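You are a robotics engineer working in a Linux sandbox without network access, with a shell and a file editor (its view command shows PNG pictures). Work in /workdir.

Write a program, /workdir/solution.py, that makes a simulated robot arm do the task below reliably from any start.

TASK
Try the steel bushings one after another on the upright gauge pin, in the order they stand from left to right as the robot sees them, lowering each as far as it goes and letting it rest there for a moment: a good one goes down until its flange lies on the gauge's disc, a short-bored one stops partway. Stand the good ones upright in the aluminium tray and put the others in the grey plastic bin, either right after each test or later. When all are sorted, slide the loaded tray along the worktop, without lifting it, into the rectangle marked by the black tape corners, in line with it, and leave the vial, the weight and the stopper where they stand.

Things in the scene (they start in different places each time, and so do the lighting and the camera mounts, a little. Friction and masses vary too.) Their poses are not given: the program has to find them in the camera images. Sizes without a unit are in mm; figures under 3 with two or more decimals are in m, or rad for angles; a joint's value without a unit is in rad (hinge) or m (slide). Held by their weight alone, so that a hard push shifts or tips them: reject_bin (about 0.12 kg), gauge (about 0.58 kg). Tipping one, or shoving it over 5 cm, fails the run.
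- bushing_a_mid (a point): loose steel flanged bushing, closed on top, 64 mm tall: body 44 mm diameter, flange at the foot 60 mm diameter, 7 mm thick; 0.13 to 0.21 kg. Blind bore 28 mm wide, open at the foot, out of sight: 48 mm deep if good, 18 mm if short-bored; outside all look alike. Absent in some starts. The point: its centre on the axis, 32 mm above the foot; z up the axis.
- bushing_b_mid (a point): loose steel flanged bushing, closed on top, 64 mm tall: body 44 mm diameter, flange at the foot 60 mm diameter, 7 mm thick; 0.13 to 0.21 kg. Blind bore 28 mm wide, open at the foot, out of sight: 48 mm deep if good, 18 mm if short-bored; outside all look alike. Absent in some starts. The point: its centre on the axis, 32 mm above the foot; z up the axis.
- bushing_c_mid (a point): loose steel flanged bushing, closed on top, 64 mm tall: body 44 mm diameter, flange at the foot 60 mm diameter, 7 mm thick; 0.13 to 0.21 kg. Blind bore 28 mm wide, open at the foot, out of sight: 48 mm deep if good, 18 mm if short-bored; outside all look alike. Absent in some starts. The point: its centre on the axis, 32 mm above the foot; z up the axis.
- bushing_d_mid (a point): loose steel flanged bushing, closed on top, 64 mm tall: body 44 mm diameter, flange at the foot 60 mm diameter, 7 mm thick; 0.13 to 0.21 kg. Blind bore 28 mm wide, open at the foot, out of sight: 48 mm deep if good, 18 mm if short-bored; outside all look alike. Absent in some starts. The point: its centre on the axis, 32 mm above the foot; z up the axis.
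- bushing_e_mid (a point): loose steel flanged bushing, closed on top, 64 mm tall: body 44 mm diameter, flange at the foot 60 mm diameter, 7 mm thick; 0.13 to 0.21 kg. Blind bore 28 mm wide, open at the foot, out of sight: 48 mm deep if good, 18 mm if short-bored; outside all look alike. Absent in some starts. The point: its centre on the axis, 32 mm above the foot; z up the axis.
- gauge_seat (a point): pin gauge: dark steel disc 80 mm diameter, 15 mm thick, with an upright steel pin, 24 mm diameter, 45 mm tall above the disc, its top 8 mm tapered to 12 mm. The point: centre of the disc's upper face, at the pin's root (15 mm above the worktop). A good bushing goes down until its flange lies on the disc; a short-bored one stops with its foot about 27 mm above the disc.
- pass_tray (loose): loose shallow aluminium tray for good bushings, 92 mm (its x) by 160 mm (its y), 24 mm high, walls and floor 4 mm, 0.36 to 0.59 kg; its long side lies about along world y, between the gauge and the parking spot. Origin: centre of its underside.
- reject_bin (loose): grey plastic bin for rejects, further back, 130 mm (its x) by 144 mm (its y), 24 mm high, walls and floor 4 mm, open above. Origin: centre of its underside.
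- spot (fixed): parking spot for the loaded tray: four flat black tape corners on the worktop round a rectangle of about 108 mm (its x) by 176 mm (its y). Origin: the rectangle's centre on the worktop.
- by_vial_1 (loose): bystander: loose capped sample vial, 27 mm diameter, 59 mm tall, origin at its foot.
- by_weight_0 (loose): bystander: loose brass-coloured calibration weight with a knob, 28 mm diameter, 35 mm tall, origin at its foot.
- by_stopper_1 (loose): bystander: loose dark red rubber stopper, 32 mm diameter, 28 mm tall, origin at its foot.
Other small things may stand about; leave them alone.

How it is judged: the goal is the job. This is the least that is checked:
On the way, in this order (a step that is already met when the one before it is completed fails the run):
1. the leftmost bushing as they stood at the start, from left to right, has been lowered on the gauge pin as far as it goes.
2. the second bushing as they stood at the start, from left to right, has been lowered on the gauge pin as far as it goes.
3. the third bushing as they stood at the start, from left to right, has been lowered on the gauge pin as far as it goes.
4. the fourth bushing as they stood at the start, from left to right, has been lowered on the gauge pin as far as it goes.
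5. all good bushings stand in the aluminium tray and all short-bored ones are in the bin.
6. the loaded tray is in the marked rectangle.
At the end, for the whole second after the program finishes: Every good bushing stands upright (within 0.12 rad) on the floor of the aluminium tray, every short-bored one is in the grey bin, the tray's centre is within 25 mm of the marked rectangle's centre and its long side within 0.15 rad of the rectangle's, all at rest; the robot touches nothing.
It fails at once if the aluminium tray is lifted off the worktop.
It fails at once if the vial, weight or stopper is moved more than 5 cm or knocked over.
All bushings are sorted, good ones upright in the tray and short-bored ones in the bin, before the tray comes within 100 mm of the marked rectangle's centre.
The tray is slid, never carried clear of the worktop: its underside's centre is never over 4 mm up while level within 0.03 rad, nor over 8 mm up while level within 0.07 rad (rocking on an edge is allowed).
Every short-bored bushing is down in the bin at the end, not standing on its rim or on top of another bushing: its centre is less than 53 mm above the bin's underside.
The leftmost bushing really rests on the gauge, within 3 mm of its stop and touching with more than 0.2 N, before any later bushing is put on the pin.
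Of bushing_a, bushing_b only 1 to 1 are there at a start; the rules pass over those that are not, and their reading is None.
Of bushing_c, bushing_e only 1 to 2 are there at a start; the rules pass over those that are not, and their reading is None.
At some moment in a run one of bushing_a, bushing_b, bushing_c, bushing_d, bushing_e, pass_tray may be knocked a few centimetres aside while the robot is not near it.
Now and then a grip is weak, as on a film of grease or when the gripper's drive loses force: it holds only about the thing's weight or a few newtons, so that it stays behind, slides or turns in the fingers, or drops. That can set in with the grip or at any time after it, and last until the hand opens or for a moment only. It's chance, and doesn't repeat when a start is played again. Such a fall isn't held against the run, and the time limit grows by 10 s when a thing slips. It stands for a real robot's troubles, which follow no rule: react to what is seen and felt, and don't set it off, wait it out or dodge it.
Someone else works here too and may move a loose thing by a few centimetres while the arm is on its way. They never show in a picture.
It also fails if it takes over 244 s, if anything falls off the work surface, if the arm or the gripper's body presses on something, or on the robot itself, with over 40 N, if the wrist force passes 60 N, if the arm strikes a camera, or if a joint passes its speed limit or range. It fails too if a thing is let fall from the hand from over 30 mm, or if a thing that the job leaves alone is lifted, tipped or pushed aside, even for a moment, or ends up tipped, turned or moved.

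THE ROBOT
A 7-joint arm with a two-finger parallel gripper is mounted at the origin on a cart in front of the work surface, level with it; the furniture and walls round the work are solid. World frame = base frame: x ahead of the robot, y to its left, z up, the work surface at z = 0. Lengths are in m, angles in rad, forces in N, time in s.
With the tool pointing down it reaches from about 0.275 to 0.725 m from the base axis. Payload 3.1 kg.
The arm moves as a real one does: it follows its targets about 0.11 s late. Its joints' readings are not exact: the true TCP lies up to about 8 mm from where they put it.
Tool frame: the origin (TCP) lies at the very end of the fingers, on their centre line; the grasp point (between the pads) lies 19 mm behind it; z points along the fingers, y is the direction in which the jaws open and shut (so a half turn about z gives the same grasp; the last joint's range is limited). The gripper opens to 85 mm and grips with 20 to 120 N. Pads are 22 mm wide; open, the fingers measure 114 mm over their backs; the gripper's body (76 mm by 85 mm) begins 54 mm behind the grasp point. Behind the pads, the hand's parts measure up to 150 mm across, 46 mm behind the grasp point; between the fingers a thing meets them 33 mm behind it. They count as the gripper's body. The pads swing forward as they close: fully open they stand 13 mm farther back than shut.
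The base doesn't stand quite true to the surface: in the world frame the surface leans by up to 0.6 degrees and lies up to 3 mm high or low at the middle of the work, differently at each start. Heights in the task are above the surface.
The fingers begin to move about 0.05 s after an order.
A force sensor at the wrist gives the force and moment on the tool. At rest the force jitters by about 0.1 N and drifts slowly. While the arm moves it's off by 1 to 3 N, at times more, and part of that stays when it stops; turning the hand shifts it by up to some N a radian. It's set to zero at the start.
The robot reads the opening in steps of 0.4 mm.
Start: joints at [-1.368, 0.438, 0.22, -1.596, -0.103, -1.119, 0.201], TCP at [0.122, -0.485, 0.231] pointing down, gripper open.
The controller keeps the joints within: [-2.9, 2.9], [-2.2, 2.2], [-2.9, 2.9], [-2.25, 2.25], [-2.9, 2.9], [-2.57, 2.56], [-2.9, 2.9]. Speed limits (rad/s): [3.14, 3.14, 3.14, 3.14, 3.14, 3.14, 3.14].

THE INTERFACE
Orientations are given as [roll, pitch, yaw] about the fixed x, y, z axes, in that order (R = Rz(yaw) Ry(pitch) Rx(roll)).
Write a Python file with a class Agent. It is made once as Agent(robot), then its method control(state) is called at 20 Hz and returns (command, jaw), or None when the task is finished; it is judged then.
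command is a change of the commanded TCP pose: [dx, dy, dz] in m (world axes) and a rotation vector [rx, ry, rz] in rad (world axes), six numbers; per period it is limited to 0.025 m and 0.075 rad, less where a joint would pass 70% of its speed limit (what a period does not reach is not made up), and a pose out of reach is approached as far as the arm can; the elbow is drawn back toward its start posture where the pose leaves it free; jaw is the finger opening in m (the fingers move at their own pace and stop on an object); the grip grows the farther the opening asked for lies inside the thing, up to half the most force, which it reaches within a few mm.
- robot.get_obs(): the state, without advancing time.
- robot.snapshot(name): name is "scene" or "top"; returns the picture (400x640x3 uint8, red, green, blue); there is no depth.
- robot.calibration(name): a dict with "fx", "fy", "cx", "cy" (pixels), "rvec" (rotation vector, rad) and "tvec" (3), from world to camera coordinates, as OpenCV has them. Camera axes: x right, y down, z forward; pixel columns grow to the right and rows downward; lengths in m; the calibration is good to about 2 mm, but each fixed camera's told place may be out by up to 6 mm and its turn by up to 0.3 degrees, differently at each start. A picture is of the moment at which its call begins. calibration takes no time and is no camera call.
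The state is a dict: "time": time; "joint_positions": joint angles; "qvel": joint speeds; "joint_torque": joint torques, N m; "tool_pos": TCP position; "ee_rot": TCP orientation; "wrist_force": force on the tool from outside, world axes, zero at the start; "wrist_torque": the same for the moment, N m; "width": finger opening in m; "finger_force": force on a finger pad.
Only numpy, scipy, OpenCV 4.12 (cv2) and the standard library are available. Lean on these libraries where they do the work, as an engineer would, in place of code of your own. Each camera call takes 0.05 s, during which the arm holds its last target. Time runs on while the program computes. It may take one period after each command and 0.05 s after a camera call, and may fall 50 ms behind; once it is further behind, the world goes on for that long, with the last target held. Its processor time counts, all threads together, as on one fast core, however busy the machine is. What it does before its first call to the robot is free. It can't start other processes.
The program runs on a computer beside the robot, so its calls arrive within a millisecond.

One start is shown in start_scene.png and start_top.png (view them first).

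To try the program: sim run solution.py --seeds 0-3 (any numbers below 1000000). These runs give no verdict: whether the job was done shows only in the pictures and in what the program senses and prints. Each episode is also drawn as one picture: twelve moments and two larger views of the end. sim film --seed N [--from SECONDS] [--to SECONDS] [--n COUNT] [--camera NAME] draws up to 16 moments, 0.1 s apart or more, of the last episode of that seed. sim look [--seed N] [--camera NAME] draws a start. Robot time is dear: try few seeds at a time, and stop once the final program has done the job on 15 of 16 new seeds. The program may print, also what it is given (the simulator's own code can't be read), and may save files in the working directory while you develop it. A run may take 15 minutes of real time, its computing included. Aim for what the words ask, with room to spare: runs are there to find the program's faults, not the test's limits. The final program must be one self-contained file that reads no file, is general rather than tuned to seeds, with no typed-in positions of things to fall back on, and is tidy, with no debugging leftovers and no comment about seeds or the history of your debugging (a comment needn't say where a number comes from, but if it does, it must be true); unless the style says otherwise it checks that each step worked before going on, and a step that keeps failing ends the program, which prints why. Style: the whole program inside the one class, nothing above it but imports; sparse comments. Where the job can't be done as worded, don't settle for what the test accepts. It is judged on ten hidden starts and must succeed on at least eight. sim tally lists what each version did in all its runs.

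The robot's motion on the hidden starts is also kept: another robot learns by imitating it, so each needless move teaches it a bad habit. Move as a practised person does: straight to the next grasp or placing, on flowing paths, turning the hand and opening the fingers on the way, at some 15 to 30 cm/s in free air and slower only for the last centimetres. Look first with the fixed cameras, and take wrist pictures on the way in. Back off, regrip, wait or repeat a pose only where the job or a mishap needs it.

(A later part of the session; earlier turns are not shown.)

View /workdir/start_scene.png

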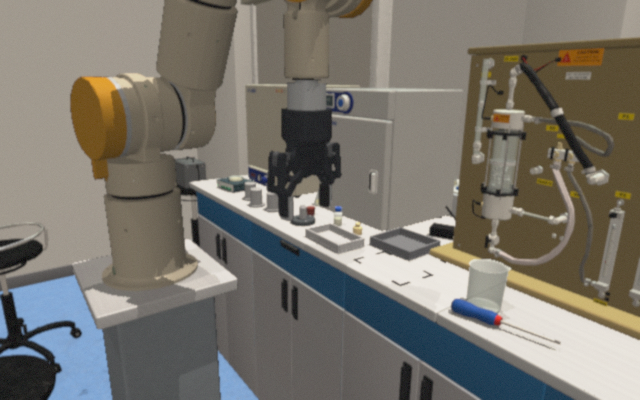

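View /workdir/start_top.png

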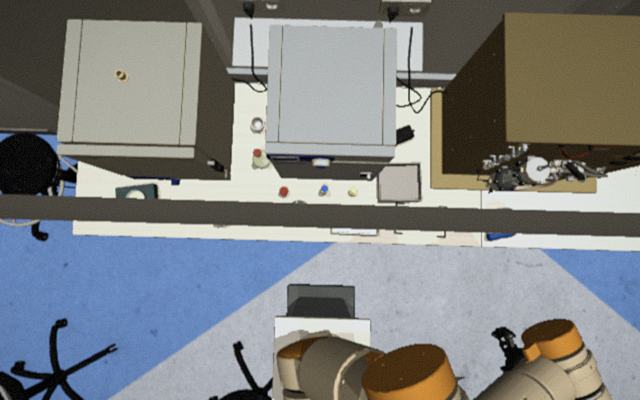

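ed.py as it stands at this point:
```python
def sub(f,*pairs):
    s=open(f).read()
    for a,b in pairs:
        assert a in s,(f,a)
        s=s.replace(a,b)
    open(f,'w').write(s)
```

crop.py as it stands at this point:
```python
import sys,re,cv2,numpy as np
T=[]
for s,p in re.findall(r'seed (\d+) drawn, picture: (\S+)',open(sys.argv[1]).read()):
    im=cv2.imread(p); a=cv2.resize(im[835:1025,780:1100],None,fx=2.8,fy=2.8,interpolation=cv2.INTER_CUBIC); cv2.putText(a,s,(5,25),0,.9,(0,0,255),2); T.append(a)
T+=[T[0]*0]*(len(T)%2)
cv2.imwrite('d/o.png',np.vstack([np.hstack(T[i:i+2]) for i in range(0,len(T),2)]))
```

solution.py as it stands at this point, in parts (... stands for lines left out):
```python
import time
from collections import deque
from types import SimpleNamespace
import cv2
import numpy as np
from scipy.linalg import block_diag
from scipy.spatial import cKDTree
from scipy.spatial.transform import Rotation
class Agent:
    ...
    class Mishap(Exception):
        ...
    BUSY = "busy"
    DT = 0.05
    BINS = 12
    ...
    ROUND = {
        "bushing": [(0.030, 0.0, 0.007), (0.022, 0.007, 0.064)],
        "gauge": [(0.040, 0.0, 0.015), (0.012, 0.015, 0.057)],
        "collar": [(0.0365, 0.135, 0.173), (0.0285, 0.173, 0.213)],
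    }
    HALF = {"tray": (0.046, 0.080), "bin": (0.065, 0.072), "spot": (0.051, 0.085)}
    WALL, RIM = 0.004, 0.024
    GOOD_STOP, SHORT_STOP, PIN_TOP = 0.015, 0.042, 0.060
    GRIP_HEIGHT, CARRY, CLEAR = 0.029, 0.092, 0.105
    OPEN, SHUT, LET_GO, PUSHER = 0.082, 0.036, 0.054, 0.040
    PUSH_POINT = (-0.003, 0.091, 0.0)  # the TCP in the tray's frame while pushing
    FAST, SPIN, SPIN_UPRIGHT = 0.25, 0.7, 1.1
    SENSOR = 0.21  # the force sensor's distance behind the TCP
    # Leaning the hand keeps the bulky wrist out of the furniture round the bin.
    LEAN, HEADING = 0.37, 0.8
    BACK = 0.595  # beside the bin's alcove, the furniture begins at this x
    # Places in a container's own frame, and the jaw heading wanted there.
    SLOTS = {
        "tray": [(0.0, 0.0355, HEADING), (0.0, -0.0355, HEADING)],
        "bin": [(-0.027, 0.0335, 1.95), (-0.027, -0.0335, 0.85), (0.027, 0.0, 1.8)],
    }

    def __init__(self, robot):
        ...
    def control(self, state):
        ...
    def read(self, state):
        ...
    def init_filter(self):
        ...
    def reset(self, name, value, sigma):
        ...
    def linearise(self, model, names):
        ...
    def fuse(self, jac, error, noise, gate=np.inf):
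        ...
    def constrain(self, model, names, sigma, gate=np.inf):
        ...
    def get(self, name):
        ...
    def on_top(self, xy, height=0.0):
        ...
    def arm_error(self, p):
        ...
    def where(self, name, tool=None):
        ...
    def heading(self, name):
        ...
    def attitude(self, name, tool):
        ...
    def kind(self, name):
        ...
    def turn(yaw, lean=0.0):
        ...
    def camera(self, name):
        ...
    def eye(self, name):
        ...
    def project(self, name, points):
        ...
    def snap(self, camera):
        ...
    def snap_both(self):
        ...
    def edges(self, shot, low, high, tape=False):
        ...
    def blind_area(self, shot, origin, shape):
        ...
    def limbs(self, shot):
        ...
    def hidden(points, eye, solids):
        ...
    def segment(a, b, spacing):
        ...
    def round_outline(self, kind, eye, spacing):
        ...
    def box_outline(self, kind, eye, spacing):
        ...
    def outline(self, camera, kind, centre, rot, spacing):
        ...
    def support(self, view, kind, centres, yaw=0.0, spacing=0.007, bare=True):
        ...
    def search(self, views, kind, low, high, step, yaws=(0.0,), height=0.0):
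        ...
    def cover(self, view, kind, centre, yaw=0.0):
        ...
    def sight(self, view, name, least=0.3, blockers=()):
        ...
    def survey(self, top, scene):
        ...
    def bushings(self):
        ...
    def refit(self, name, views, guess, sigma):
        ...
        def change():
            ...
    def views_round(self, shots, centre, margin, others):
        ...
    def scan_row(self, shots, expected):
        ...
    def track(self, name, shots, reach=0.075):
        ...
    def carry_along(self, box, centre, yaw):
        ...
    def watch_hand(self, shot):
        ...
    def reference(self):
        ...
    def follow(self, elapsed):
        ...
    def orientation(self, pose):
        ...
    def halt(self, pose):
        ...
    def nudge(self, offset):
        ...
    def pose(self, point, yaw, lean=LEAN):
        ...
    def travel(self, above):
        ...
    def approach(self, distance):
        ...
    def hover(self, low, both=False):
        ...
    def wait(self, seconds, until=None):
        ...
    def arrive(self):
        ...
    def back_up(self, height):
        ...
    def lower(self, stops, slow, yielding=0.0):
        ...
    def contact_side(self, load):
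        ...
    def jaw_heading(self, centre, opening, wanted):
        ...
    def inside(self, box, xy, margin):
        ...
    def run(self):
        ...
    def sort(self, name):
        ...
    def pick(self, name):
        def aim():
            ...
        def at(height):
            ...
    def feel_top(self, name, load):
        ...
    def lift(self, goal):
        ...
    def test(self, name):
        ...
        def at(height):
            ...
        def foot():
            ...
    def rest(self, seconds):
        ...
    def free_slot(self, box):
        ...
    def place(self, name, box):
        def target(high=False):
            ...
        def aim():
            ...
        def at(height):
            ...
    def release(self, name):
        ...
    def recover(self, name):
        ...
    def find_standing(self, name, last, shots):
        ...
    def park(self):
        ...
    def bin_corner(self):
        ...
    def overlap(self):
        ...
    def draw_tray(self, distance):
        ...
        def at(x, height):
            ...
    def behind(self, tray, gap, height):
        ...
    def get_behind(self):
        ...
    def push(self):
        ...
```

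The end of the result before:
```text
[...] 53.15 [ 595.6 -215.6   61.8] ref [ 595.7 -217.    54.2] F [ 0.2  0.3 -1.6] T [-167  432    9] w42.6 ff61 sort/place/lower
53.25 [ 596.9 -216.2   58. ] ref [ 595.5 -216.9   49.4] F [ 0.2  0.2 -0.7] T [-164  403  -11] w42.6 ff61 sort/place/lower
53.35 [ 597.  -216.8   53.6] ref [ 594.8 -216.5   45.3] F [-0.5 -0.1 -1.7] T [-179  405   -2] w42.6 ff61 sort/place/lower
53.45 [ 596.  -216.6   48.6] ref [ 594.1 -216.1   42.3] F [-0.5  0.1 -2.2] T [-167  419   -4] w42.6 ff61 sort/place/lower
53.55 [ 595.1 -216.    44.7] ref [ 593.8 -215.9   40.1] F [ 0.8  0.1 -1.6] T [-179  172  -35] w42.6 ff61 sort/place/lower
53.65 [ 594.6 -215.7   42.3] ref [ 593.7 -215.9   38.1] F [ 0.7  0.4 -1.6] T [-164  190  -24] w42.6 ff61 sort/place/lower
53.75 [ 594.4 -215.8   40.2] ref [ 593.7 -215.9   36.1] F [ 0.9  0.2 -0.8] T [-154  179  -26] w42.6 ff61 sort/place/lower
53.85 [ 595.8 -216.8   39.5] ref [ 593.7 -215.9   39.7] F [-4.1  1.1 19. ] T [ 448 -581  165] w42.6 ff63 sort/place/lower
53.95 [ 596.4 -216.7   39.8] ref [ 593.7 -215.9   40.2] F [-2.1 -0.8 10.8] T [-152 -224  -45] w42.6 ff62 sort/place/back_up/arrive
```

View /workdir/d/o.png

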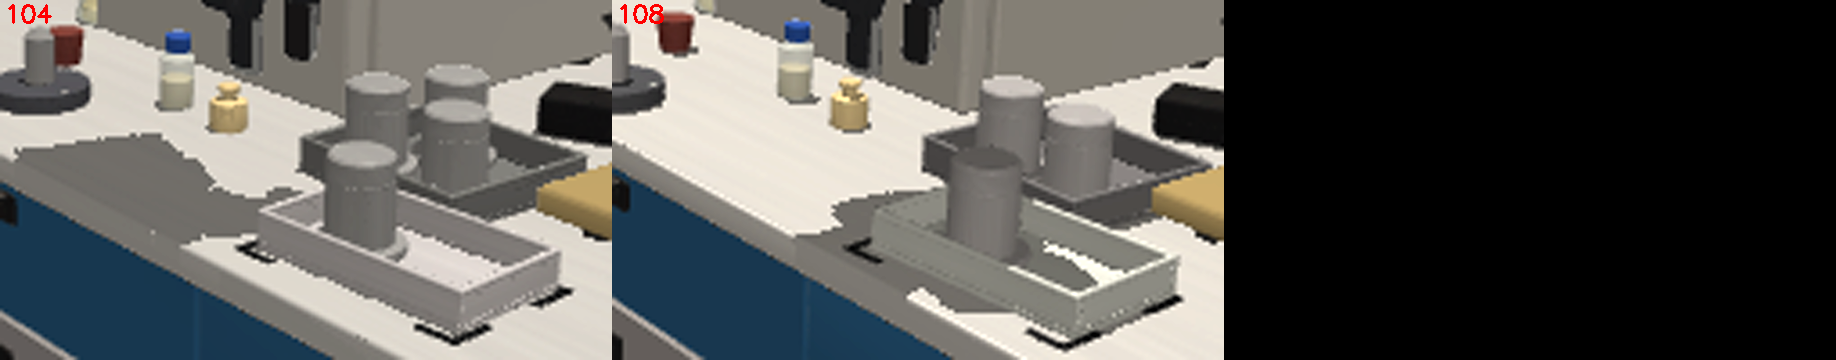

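```bash
cd /workdir; python3 - <<'E'
from ed import sub
sub('head.py',("# beside the bin's alcove, the furniture begins at this x","# furniture stands behind about this x, except at the bin"))
E
cat head.py vision.py motion.py > solution.py; awk 'length>120{print FILENAME": "FNR}' solution.py; python3 - <<'E'
import re,ast
s=open('/workdir/solution.py').read(); t=ast.parse(s)
print([type(n).__name__ for n in t.body], len(s.splitlines()))
for n in re.findall(r'def (\w+)',s)+re.findall(r'\b([A-Z][A-Z_]+)\b',s)+re.findall(r'self\.(\w+)',s):
    if len(re.findall(r'\b'+n+r'\b',s))<2: print('once',n)
E
md5sum solution.py; sim run solution.py --seeds 114-119 > f4.txt; sed 's/(forces smoothed.*limit)//' f4.txt; python3 crop.py f4.txt
```

View /workdir/d/o.png

```text
['Import', 'ImportFrom', 'ImportFrom', 'Import', 'Import', 'ImportFrom', 'ImportFrom', 'ImportFrom', 'ClassDef'] 1124
once __init__
once control
once INTER_CUBIC
once MORPH_BLACKHAT
once BORDER_REPLICATE
once ZYZ
once YZ
83a2ae79664adf2d9d6d4d7adf54064d  solution.py
seed 114: ran (61.05 s, 0.05 s of it while the program computed)
  peaks : {'wrist_N': 25.22, 'joint_speed': 0.58}; upsets: ['bushing_c knocked at 7.8 s']
  printed:
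    9.5 s: bushing 1 stuck 58 mm up; trying again
    12.1 s: bushing 1 is short-bored
    16.7 s: bushing 3 has moved by 13 mm
    16.7 s: bushing 2 has moved by 34 mm
    25.2 s: bushing 2 is short-bored
    38.5 s: bushing 3 is good
    48.5 s: bushing 4 is short-bored
    59.8 s: tray parked, 5 mm and 0.01 rad off
seed 115: ran (47.35 s, 0.05 s of it while the program computed)
  peaks : {'wrist_N': 25.62, 'joint_speed': 0.57}; upsets: ['bushing_a knocked at 29.6 s']
  printed:
    11.4 s: bushing 1 is good
    22.6 s: bushing 2 is short-bored
    36.0 s: bushing 1 has moved by 19 mm
    36.0 s: bushing 3 is good
    46.0 s: tray parked, 2 mm and 0.00 rad off
seed 116: ran (46.85 s, 0.05 s of it while the program computed)
  peaks : {'wrist_N': 22.04, 'joint_speed': 0.59}
  printed:
    11.6 s: bushing 1 is good
    22.4 s: bushing 2 is short-bored
    35.9 s: bushing 3 is good
    45.5 s: tray parked, 5 mm and 0.01 rad off
seed 117: ran (60.1 s, 0.05 s of it while the program computed)
  peaks : {'wrist_N': 19.53, 'joint_speed': 0.59}; upsets: ['gauge was moved 29 mm at 2.6 s', 'bushing_b knocked at 43.2 s']
  printed:
    8.2 s: gauge has moved by 33 mm
    10.8 s: bushing 1 is short-bored
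    24.1 s: bushing 2 is short-bored
    37.6 s: bushing 3 is good
    47.1 s: bushing 1 has moved by 11 mm
    47.2 s: bushing 4 is short-bored
    58.8 s: tray parked, 3 mm and 0.01 rad off
seed 118: ran (61.56 s, 0.06 s of it while the program computed)
  peaks : {'wrist_N': 23.66, 'joint_speed': 0.59}; upsets: ['bushing_a was moved 15 mm at 3.8 s', 'bushing_c knocked at 28.6 s']
  printed:
    4.1 s: bushing 1 has moved by 17 mm
    11.6 s: bushing 1 is good
    22.8 s: bushing 2 is short-bored
    36.3 s: bushing 3 is good
    46.6 s: bushing 2 has moved by 46 mm
    46.7 s: bushing 4 is short-bored
    50.5 s: bushing 4 caught 12 mm up in the bin; trying again
    60.3 s: tray parked, 3 mm and 0.00 rad off
seed 119: ran (45.71 s, 0.06 s of it while the program computed)
  peaks : {'wrist_N': 22.33, 'joint_speed': 0.57}; upsets: ['bushing_a was moved 27 mm at 4.0 s', 'bushing_e knocked at 39.3 s']
  printed:
    4.1 s: bushing 1 has moved by 27 mm
    11.2 s: bushing 1 is good
    22.6 s: bushing 2 is good
    32.9 s: bushing 3 is short-bored
    44.4 s: tray parked, 0 mm and 0.01 rad off
seed 114 drawn, picture: /workdir/pics/film_78_114.png
seed 115 drawn, picture: /workdir/pics/film_78_115.png
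seed 116 drawn, picture: /workdir/pics/film_78_116.png
seed 117 drawn, picture: /workdir/pics/film_78_117.png
seed 118 drawn, picture: /workdir/pics/film_78_118.png
seed 119 drawn, picture: /workdir/pics/film_78_119.png
6 run
```

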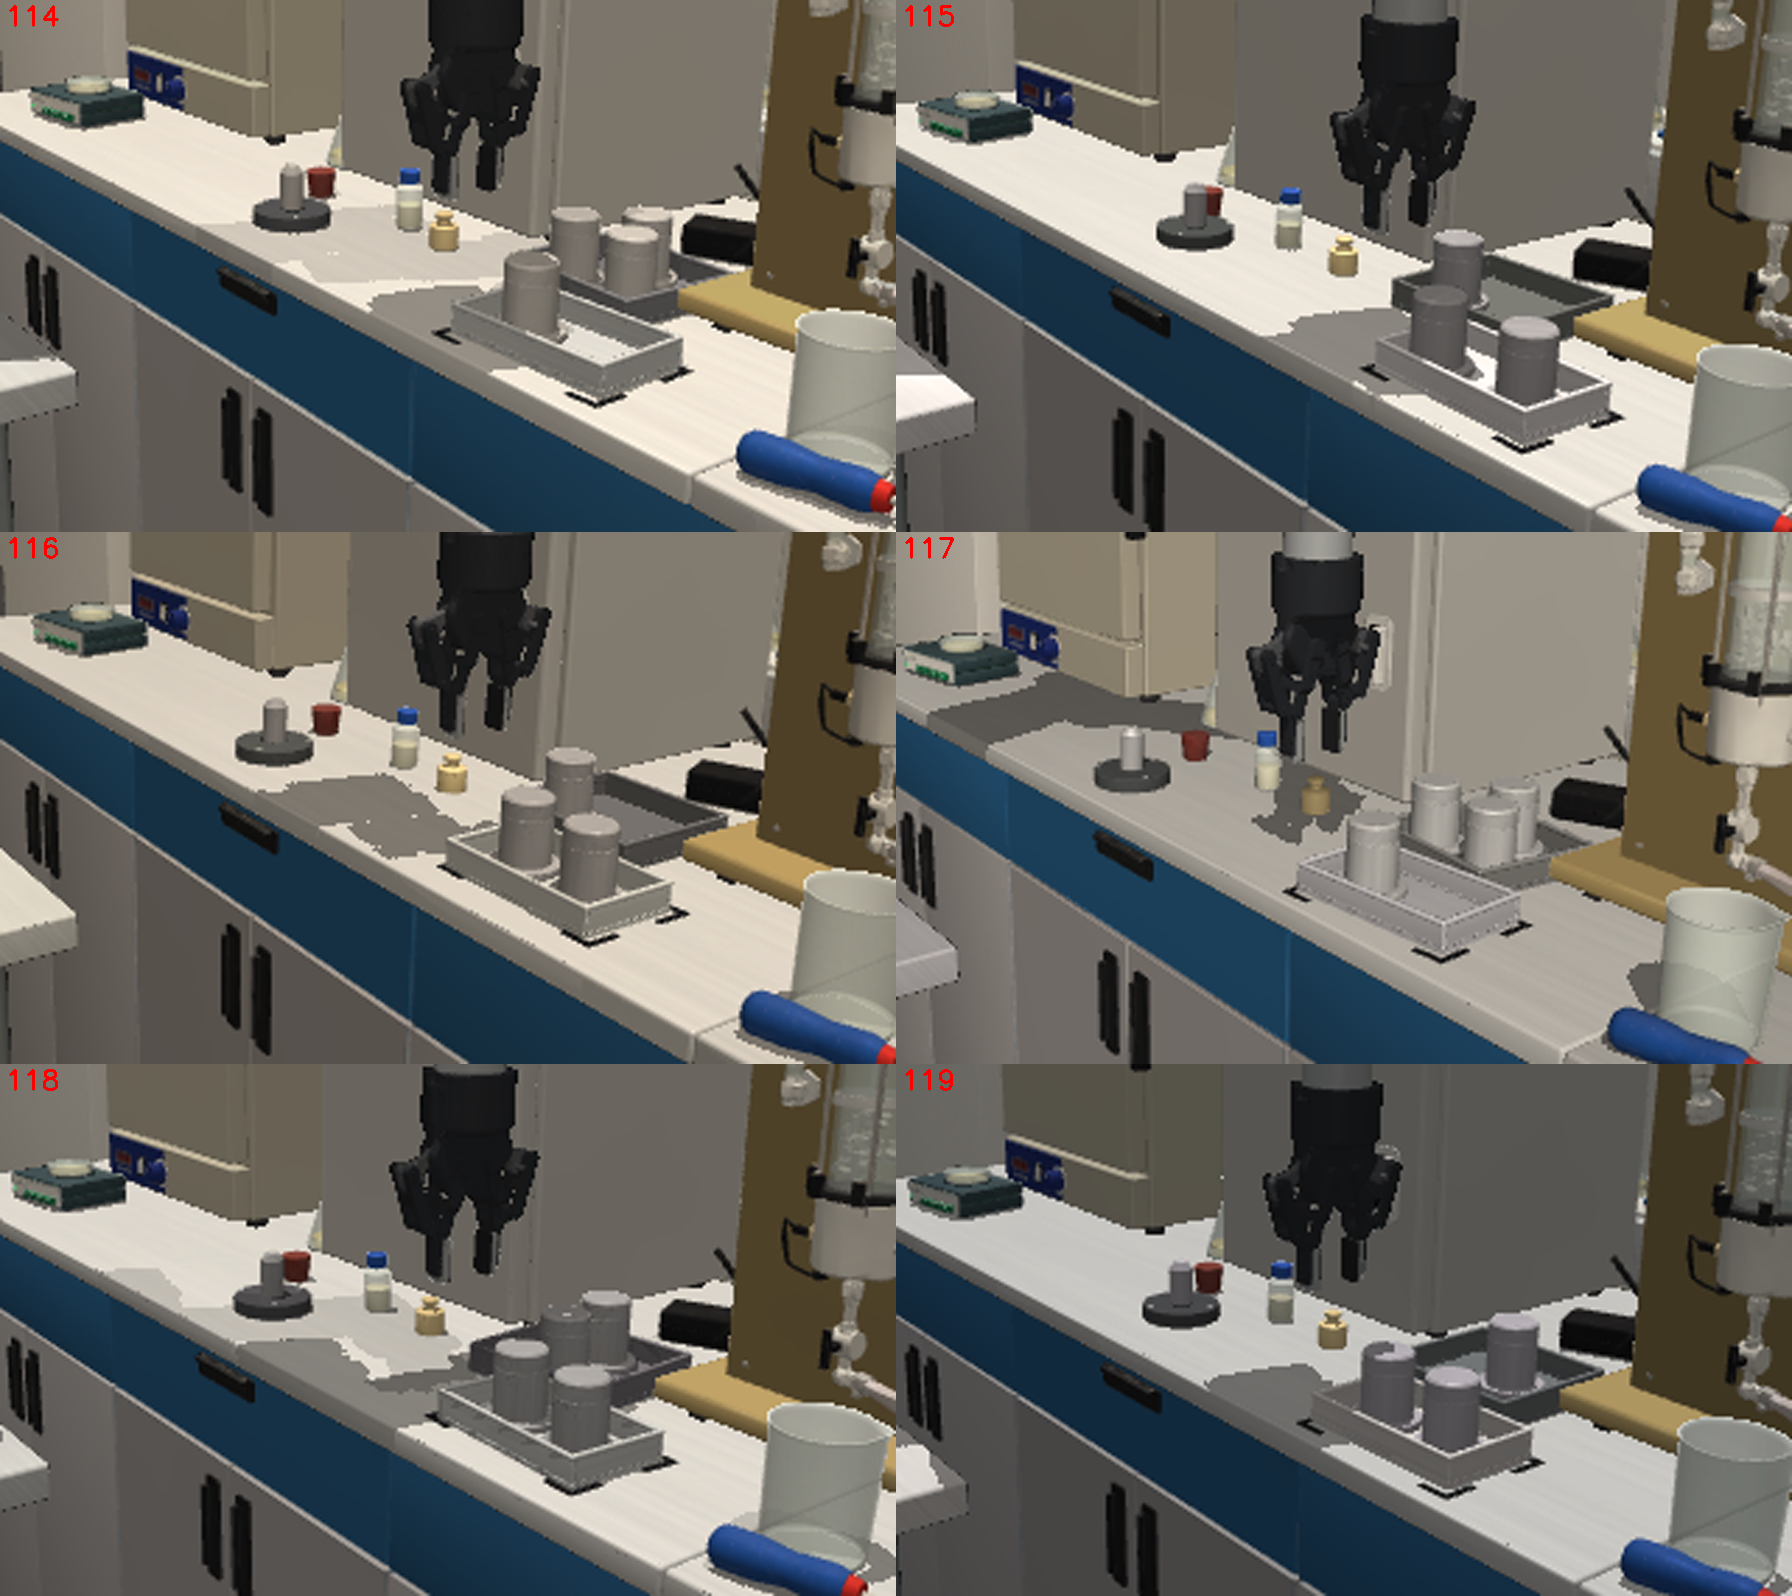

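```bash
cd /workdir; sim run solution.py --seeds 120-124 > f5.txt; sed 's/(forces smoothed.*limit)//' f5.txt; python3 crop.py f5.txt
```

View /workdir/d/o.png

```text
seed 120: ran (47.26 s, 0.06 s of it while the program computed)
  peaks : {'wrist_N': 23.53, 'joint_speed': 0.57}
  printed:
    11.5 s: bushing 1 is good
    22.7 s: bushing 2 is short-bored
    36.1 s: bushing 3 is good
    46.0 s: tray parked, 5 mm and 0.01 rad off
seed 121: ran (60.15 s, 0.05 s of it while the program computed)
  peaks : {'wrist_N': 21.6, 'joint_speed': 0.58}; upsets: ['gauge was moved 15 mm at 3.1 s', 'bushing_d knocked at 50.8 s']
  printed:
    8.2 s: gauge has moved by 18 mm
    10.7 s: bushing 1 is short-bored
    23.9 s: bushing 2 is short-bored
    37.0 s: bushing 3 is good
    46.8 s: bushing 4 is short-bored
    53.9 s: tray has moved by 10 mm
    58.9 s: tray parked, 2 mm and 0.01 rad off
seed 122: ran (48.26 s, 0.06 s of it while the program computed)
  peaks : {'wrist_N': 23.46, 'joint_speed': 0.57}; upsets: ['gauge was moved 25 mm at 3.0 s', 'pass_tray knocked at 32.7 s']
  printed:
    8.3 s: gauge has moved by 27 mm
    10.7 s: bushing 1 is short-bored
    24.0 s: bushing 2 is short-bored
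    34.2 s: gauge has moved by 9 mm
    37.3 s: tray has moved by 48 mm
    37.4 s: bushing 3 is good
    41.9 s: tray has moved by 13 mm
    47.0 s: tray parked, 2 mm and 0.00 rad off
seed 123: ran (46.85 s, 0.05 s of it while the program computed)
  peaks : {'wrist_N': 24.08, 'joint_speed': 0.57}; upsets: ['bushing_a was moved 18 mm at 3.5 s']
  printed:
    4.0 s: bushing 1 has moved by 19 mm
    11.3 s: bushing 1 is good
    22.4 s: bushing 2 is short-bored
    35.8 s: bushing 3 is good
    45.5 s: tray parked, 1 mm and 0.00 rad off
seed 124: ran (59.26 s, 0.06 s of it while the program computed)
  peaks : {'wrist_N': 19.07, 'joint_speed': 0.57}; upsets: ['pass_tray knocked at 22.2 s']
  printed:
    10.6 s: bushing 1 is short-bored
    23.6 s: bushing 2 is short-bored
    36.8 s: tray has moved by 57 mm
    36.9 s: bushing 3 is good
    46.7 s: bushing 4 is short-bored
    58.0 s: tray parked, 6 mm and 0.04 rad off
seed 120 drawn, picture: /workdir/pics/film_83_120.png
seed 121 drawn, picture: /workdir/pics/film_83_121.png
seed 122 drawn, picture: /workdir/pics/film_83_122.png
seed 123 drawn, picture: /workdir/pics/film_83_123.png
seed 124 drawn, picture: /workdir/pics/film_83_124.png
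5 run
```

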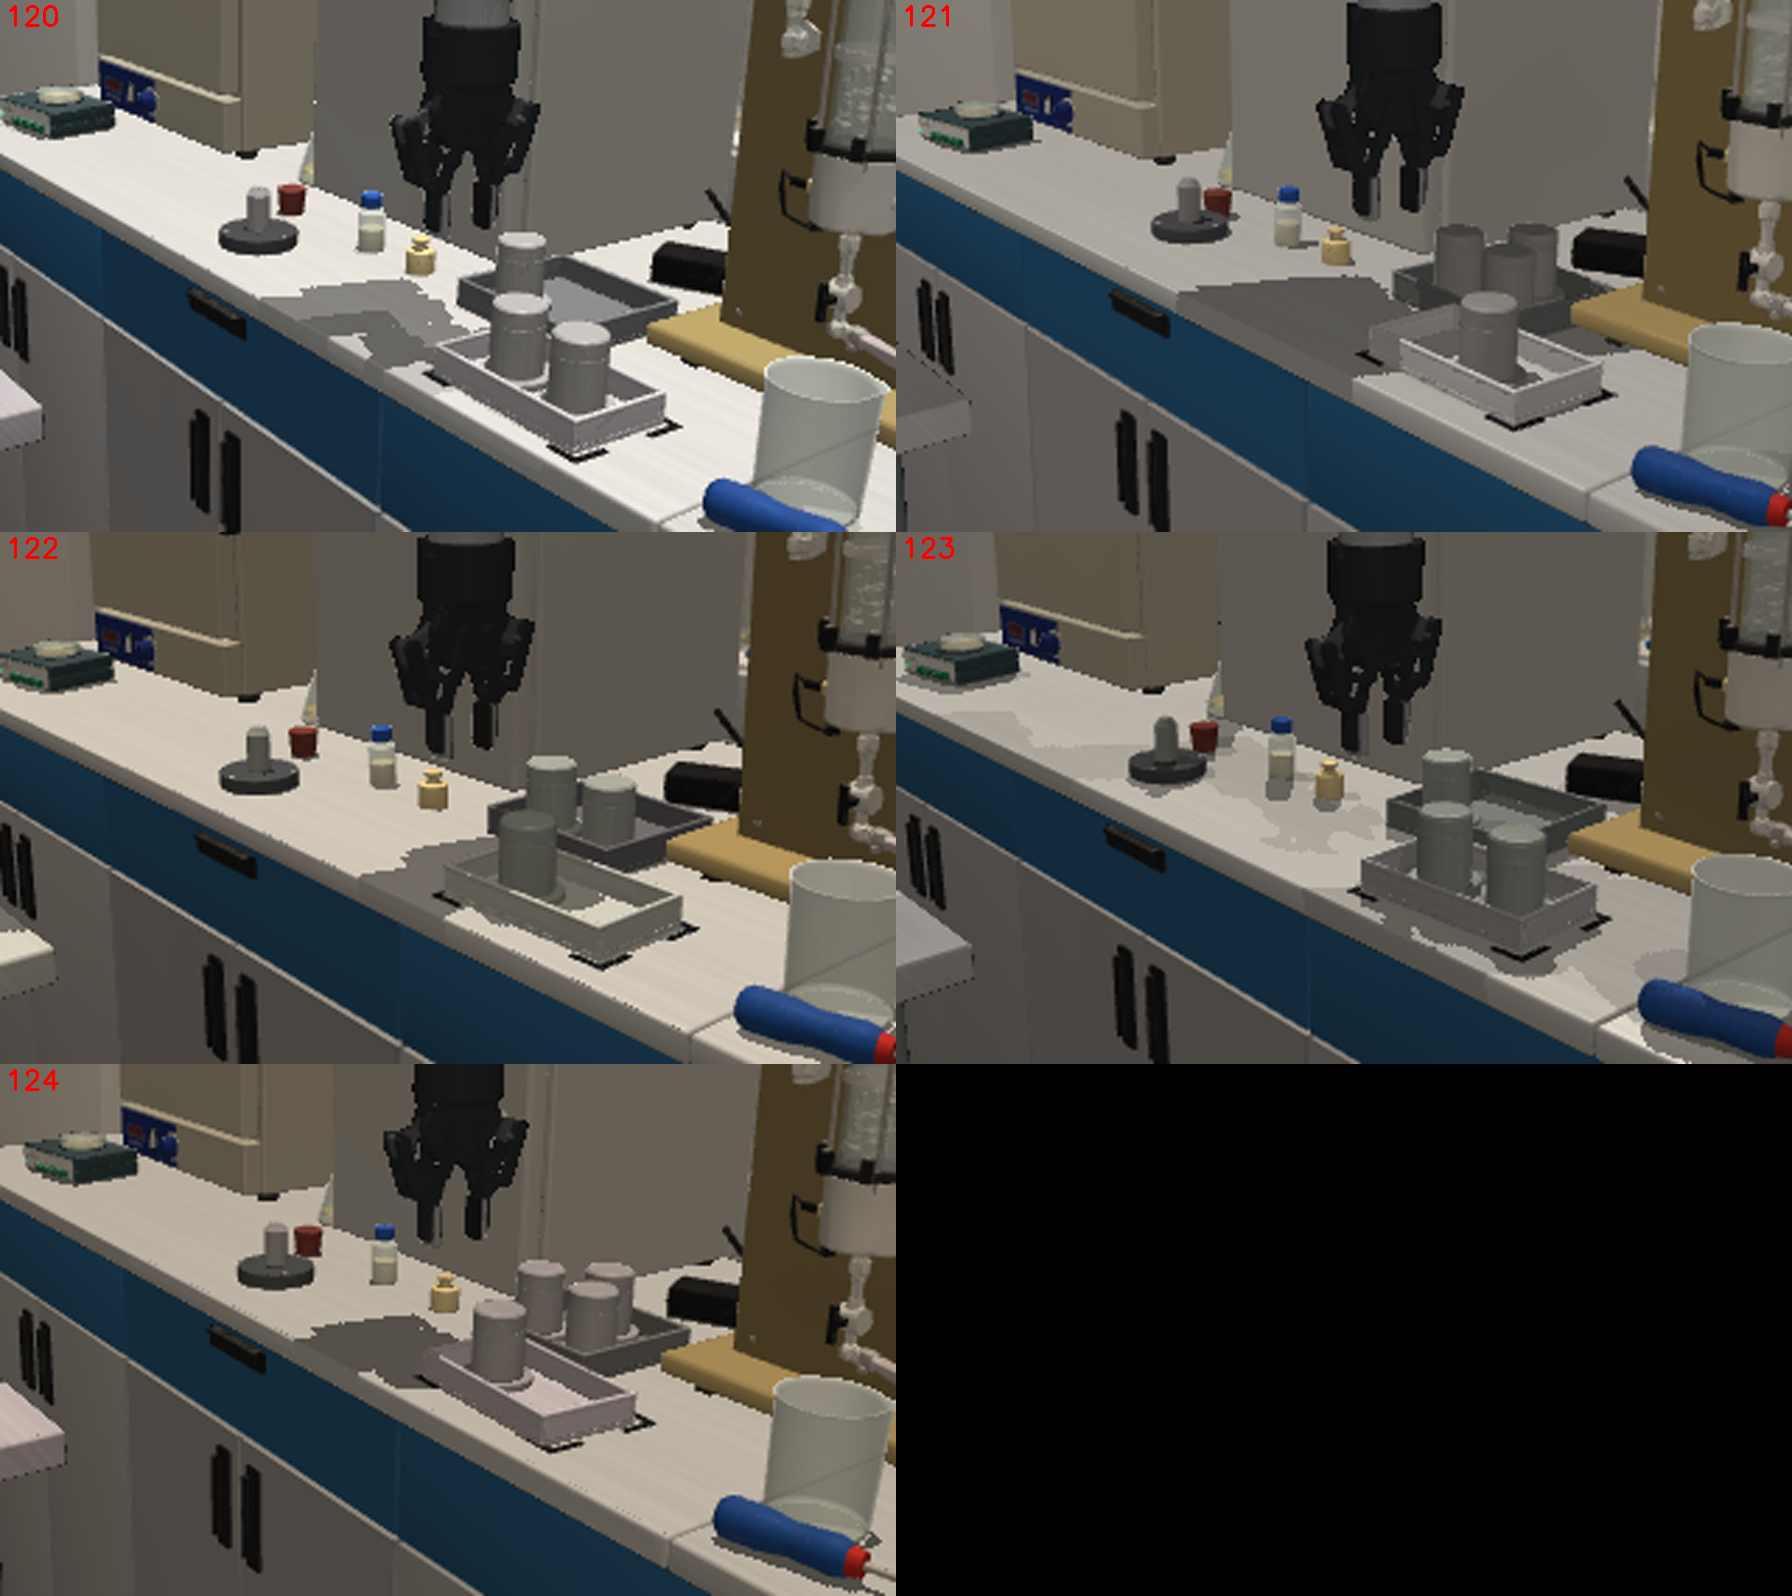

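```bash
cd /workdir; sim run solution.py --seeds 125-129 > f6.txt; sed 's/(forces smoothed.*limit)//' f6.txt; python3 crop.py f6.txt; sim tally | tail -9; md5sum solution.py
```

View /workdir/d/o.png

```text
seed 125: ran (49.02 s, 0.07 s of it while the program computed)
  peaks : {'wrist_N': 21.24, 'joint_speed': 0.58}; upsets: ['bushing_a was moved 32 mm at 3.8 s']
  printed:
    4.1 s: bushing 1 has moved by 36 mm
    9.7 s: bushing 1 stuck 58 mm up; trying again
    13.3 s: bushing 1 is good
    24.5 s: bushing 2 is short-bored
    38.0 s: bushing 3 is good
    47.7 s: tray parked, 0 mm and 0.00 rad off
seed 126: ran (58.05 s, 0.05 s of it while the program computed)
  peaks : {'wrist_N': 33.6, 'joint_speed': 0.58}; upsets: ['gauge was moved 18 mm at 3.0 s', 'bushing_b knocked at 20.5 s']
  printed:
    8.2 s: gauge has moved by 22 mm
    10.7 s: bushing 1 is short-bored
    18.4 s: bushing 2 has moved by 13 mm
    23.7 s: bin has moved by 23 mm
    23.9 s: bushing 2 is short-bored
    37.8 s: bushing 3 is good
    47.5 s: bushing 4 is short-bored
    51.5 s: the bushing has slid 14 mm in the fingers
    51.5 s: bushing 4 caught 25 mm up in the bin; trying again
    52.7 s: bushing 4 caught 22 mm up in the bin; trying again
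    53.8 s: bushing 4 caught 28 mm up in the bin; trying again
    55.2 s: bushing 4 caught 22 mm up in the bin; trying again
    56.4 s: bushing 4 caught 29 mm up in the bin; trying again
    Stopped: cannot set bushing 4 down in the bin
seed 127: ran (47.26 s, 0.06 s of it while the program computed)
  peaks : {'wrist_N': 21.74, 'joint_speed': 0.57}; upsets: ['pass_tray knocked at 28.1 s']
  printed:
    11.5 s: bushing 1 is good
    23.1 s: bushing 2 is good
    33.6 s: bushing 3 is short-bored
    40.8 s: tray has moved by 16 mm
    46.0 s: tray parked, 4 mm and 0.02 rad off
seed 128: ran (49.66 s, 0.06 s of it while the program computed)
  peaks : {'wrist_N': 24.61, 'joint_speed': 0.59}
  printed:
    10.3 s: the bushing has slid -24 mm in the fingers
    10.6 s: bushing 1 is good
    10.6 s: trouble with bushing 1: the grip is giving way
    24.8 s: bushing 2 is short-bored
    38.4 s: bushing 3 is good
    48.4 s: tray parked, 3 mm and 0.01 rad off
seed 129: ran (69.9 s)
  peaks : {'wrist_N': 43.36, 'joint_speed': 0.58}; upsets: ['pass_tray knocked at 51.2 s']
  printed:
    10.6 s: bushing 1 is short-bored
    23.6 s: bushing 2 is short-bored
    37.0 s: bushing 3 is good
    46.6 s: bushing 4 is short-bored
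    53.5 s: tray has moved by 36 mm
    57.3 s: drawing the tray clear of the bin
    58.9 s: bushing 3 has moved by 16 mm
    64.2 s: bin has moved by 20 mm
    68.6 s: tray parked, 2 mm and 0.01 rad off
seed 125 drawn, picture: /workdir/pics/film_88_125.png
seed 126 drawn, picture: /workdir/pics/film_88_126.png
seed 127 drawn, picture: /workdir/pics/film_88_127.png
seed 128 drawn, picture: /workdir/pics/film_88_128.png
seed 129 drawn, picture: /workdir/pics/film_88_129.png
5 run
version 9, injrun.py: 2 runs, on seeds 12-13; peak wrist force 36 N, highest fall 0 mm, largest shift of a thing to be left alone 0 mm
version 10, injrun.py: 2 runs, on seeds 12-13; peak wrist force 42 N, highest fall 3 mm, largest shift of a thing to be left alone 0 mm
version 11, injrun.py: 2 runs, on seeds 12-13; peak wrist force 32 N, highest fall 2 mm, largest shift of a thing to be left alone 0 mm
version 12, solution.py: 4 runs, on seeds 100-103; peak wrist force 60 N, highest fall 5 mm, largest shift of a thing to be left alone 2 mm
version 13, devrun.py: 2 runs, on seeds 100,102; peak wrist force 56 N, highest fall 0 mm, largest shift of a thing to be left alone 2 mm
version 14, devrun.py: 4 runs, on seeds 100,102,108,112; peak wrist force 48 N, highest fall 0 mm, largest shift of a thing to be left alone 2 mm
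version 15, solution.py: 10 runs, on seeds 104-113; peak wrist force 48 N, highest fall 0 mm, largest shift of a thing to be left alone 0 mm
version 16, devrun.py: 2 runs, on seeds 104,108; peak wrist force 32 N, highest fall 0 mm, largest shift of a thing to be left alone 0 mm
version 17, solution.py as it stands: 16 runs, on seeds 114-129; peak wrist force 43 N, highest fall 0 mm, largest shift of a thing to be left alone 0 mm
83a2ae79664adf2d9d6d4d7adf54064d  solution.py
```

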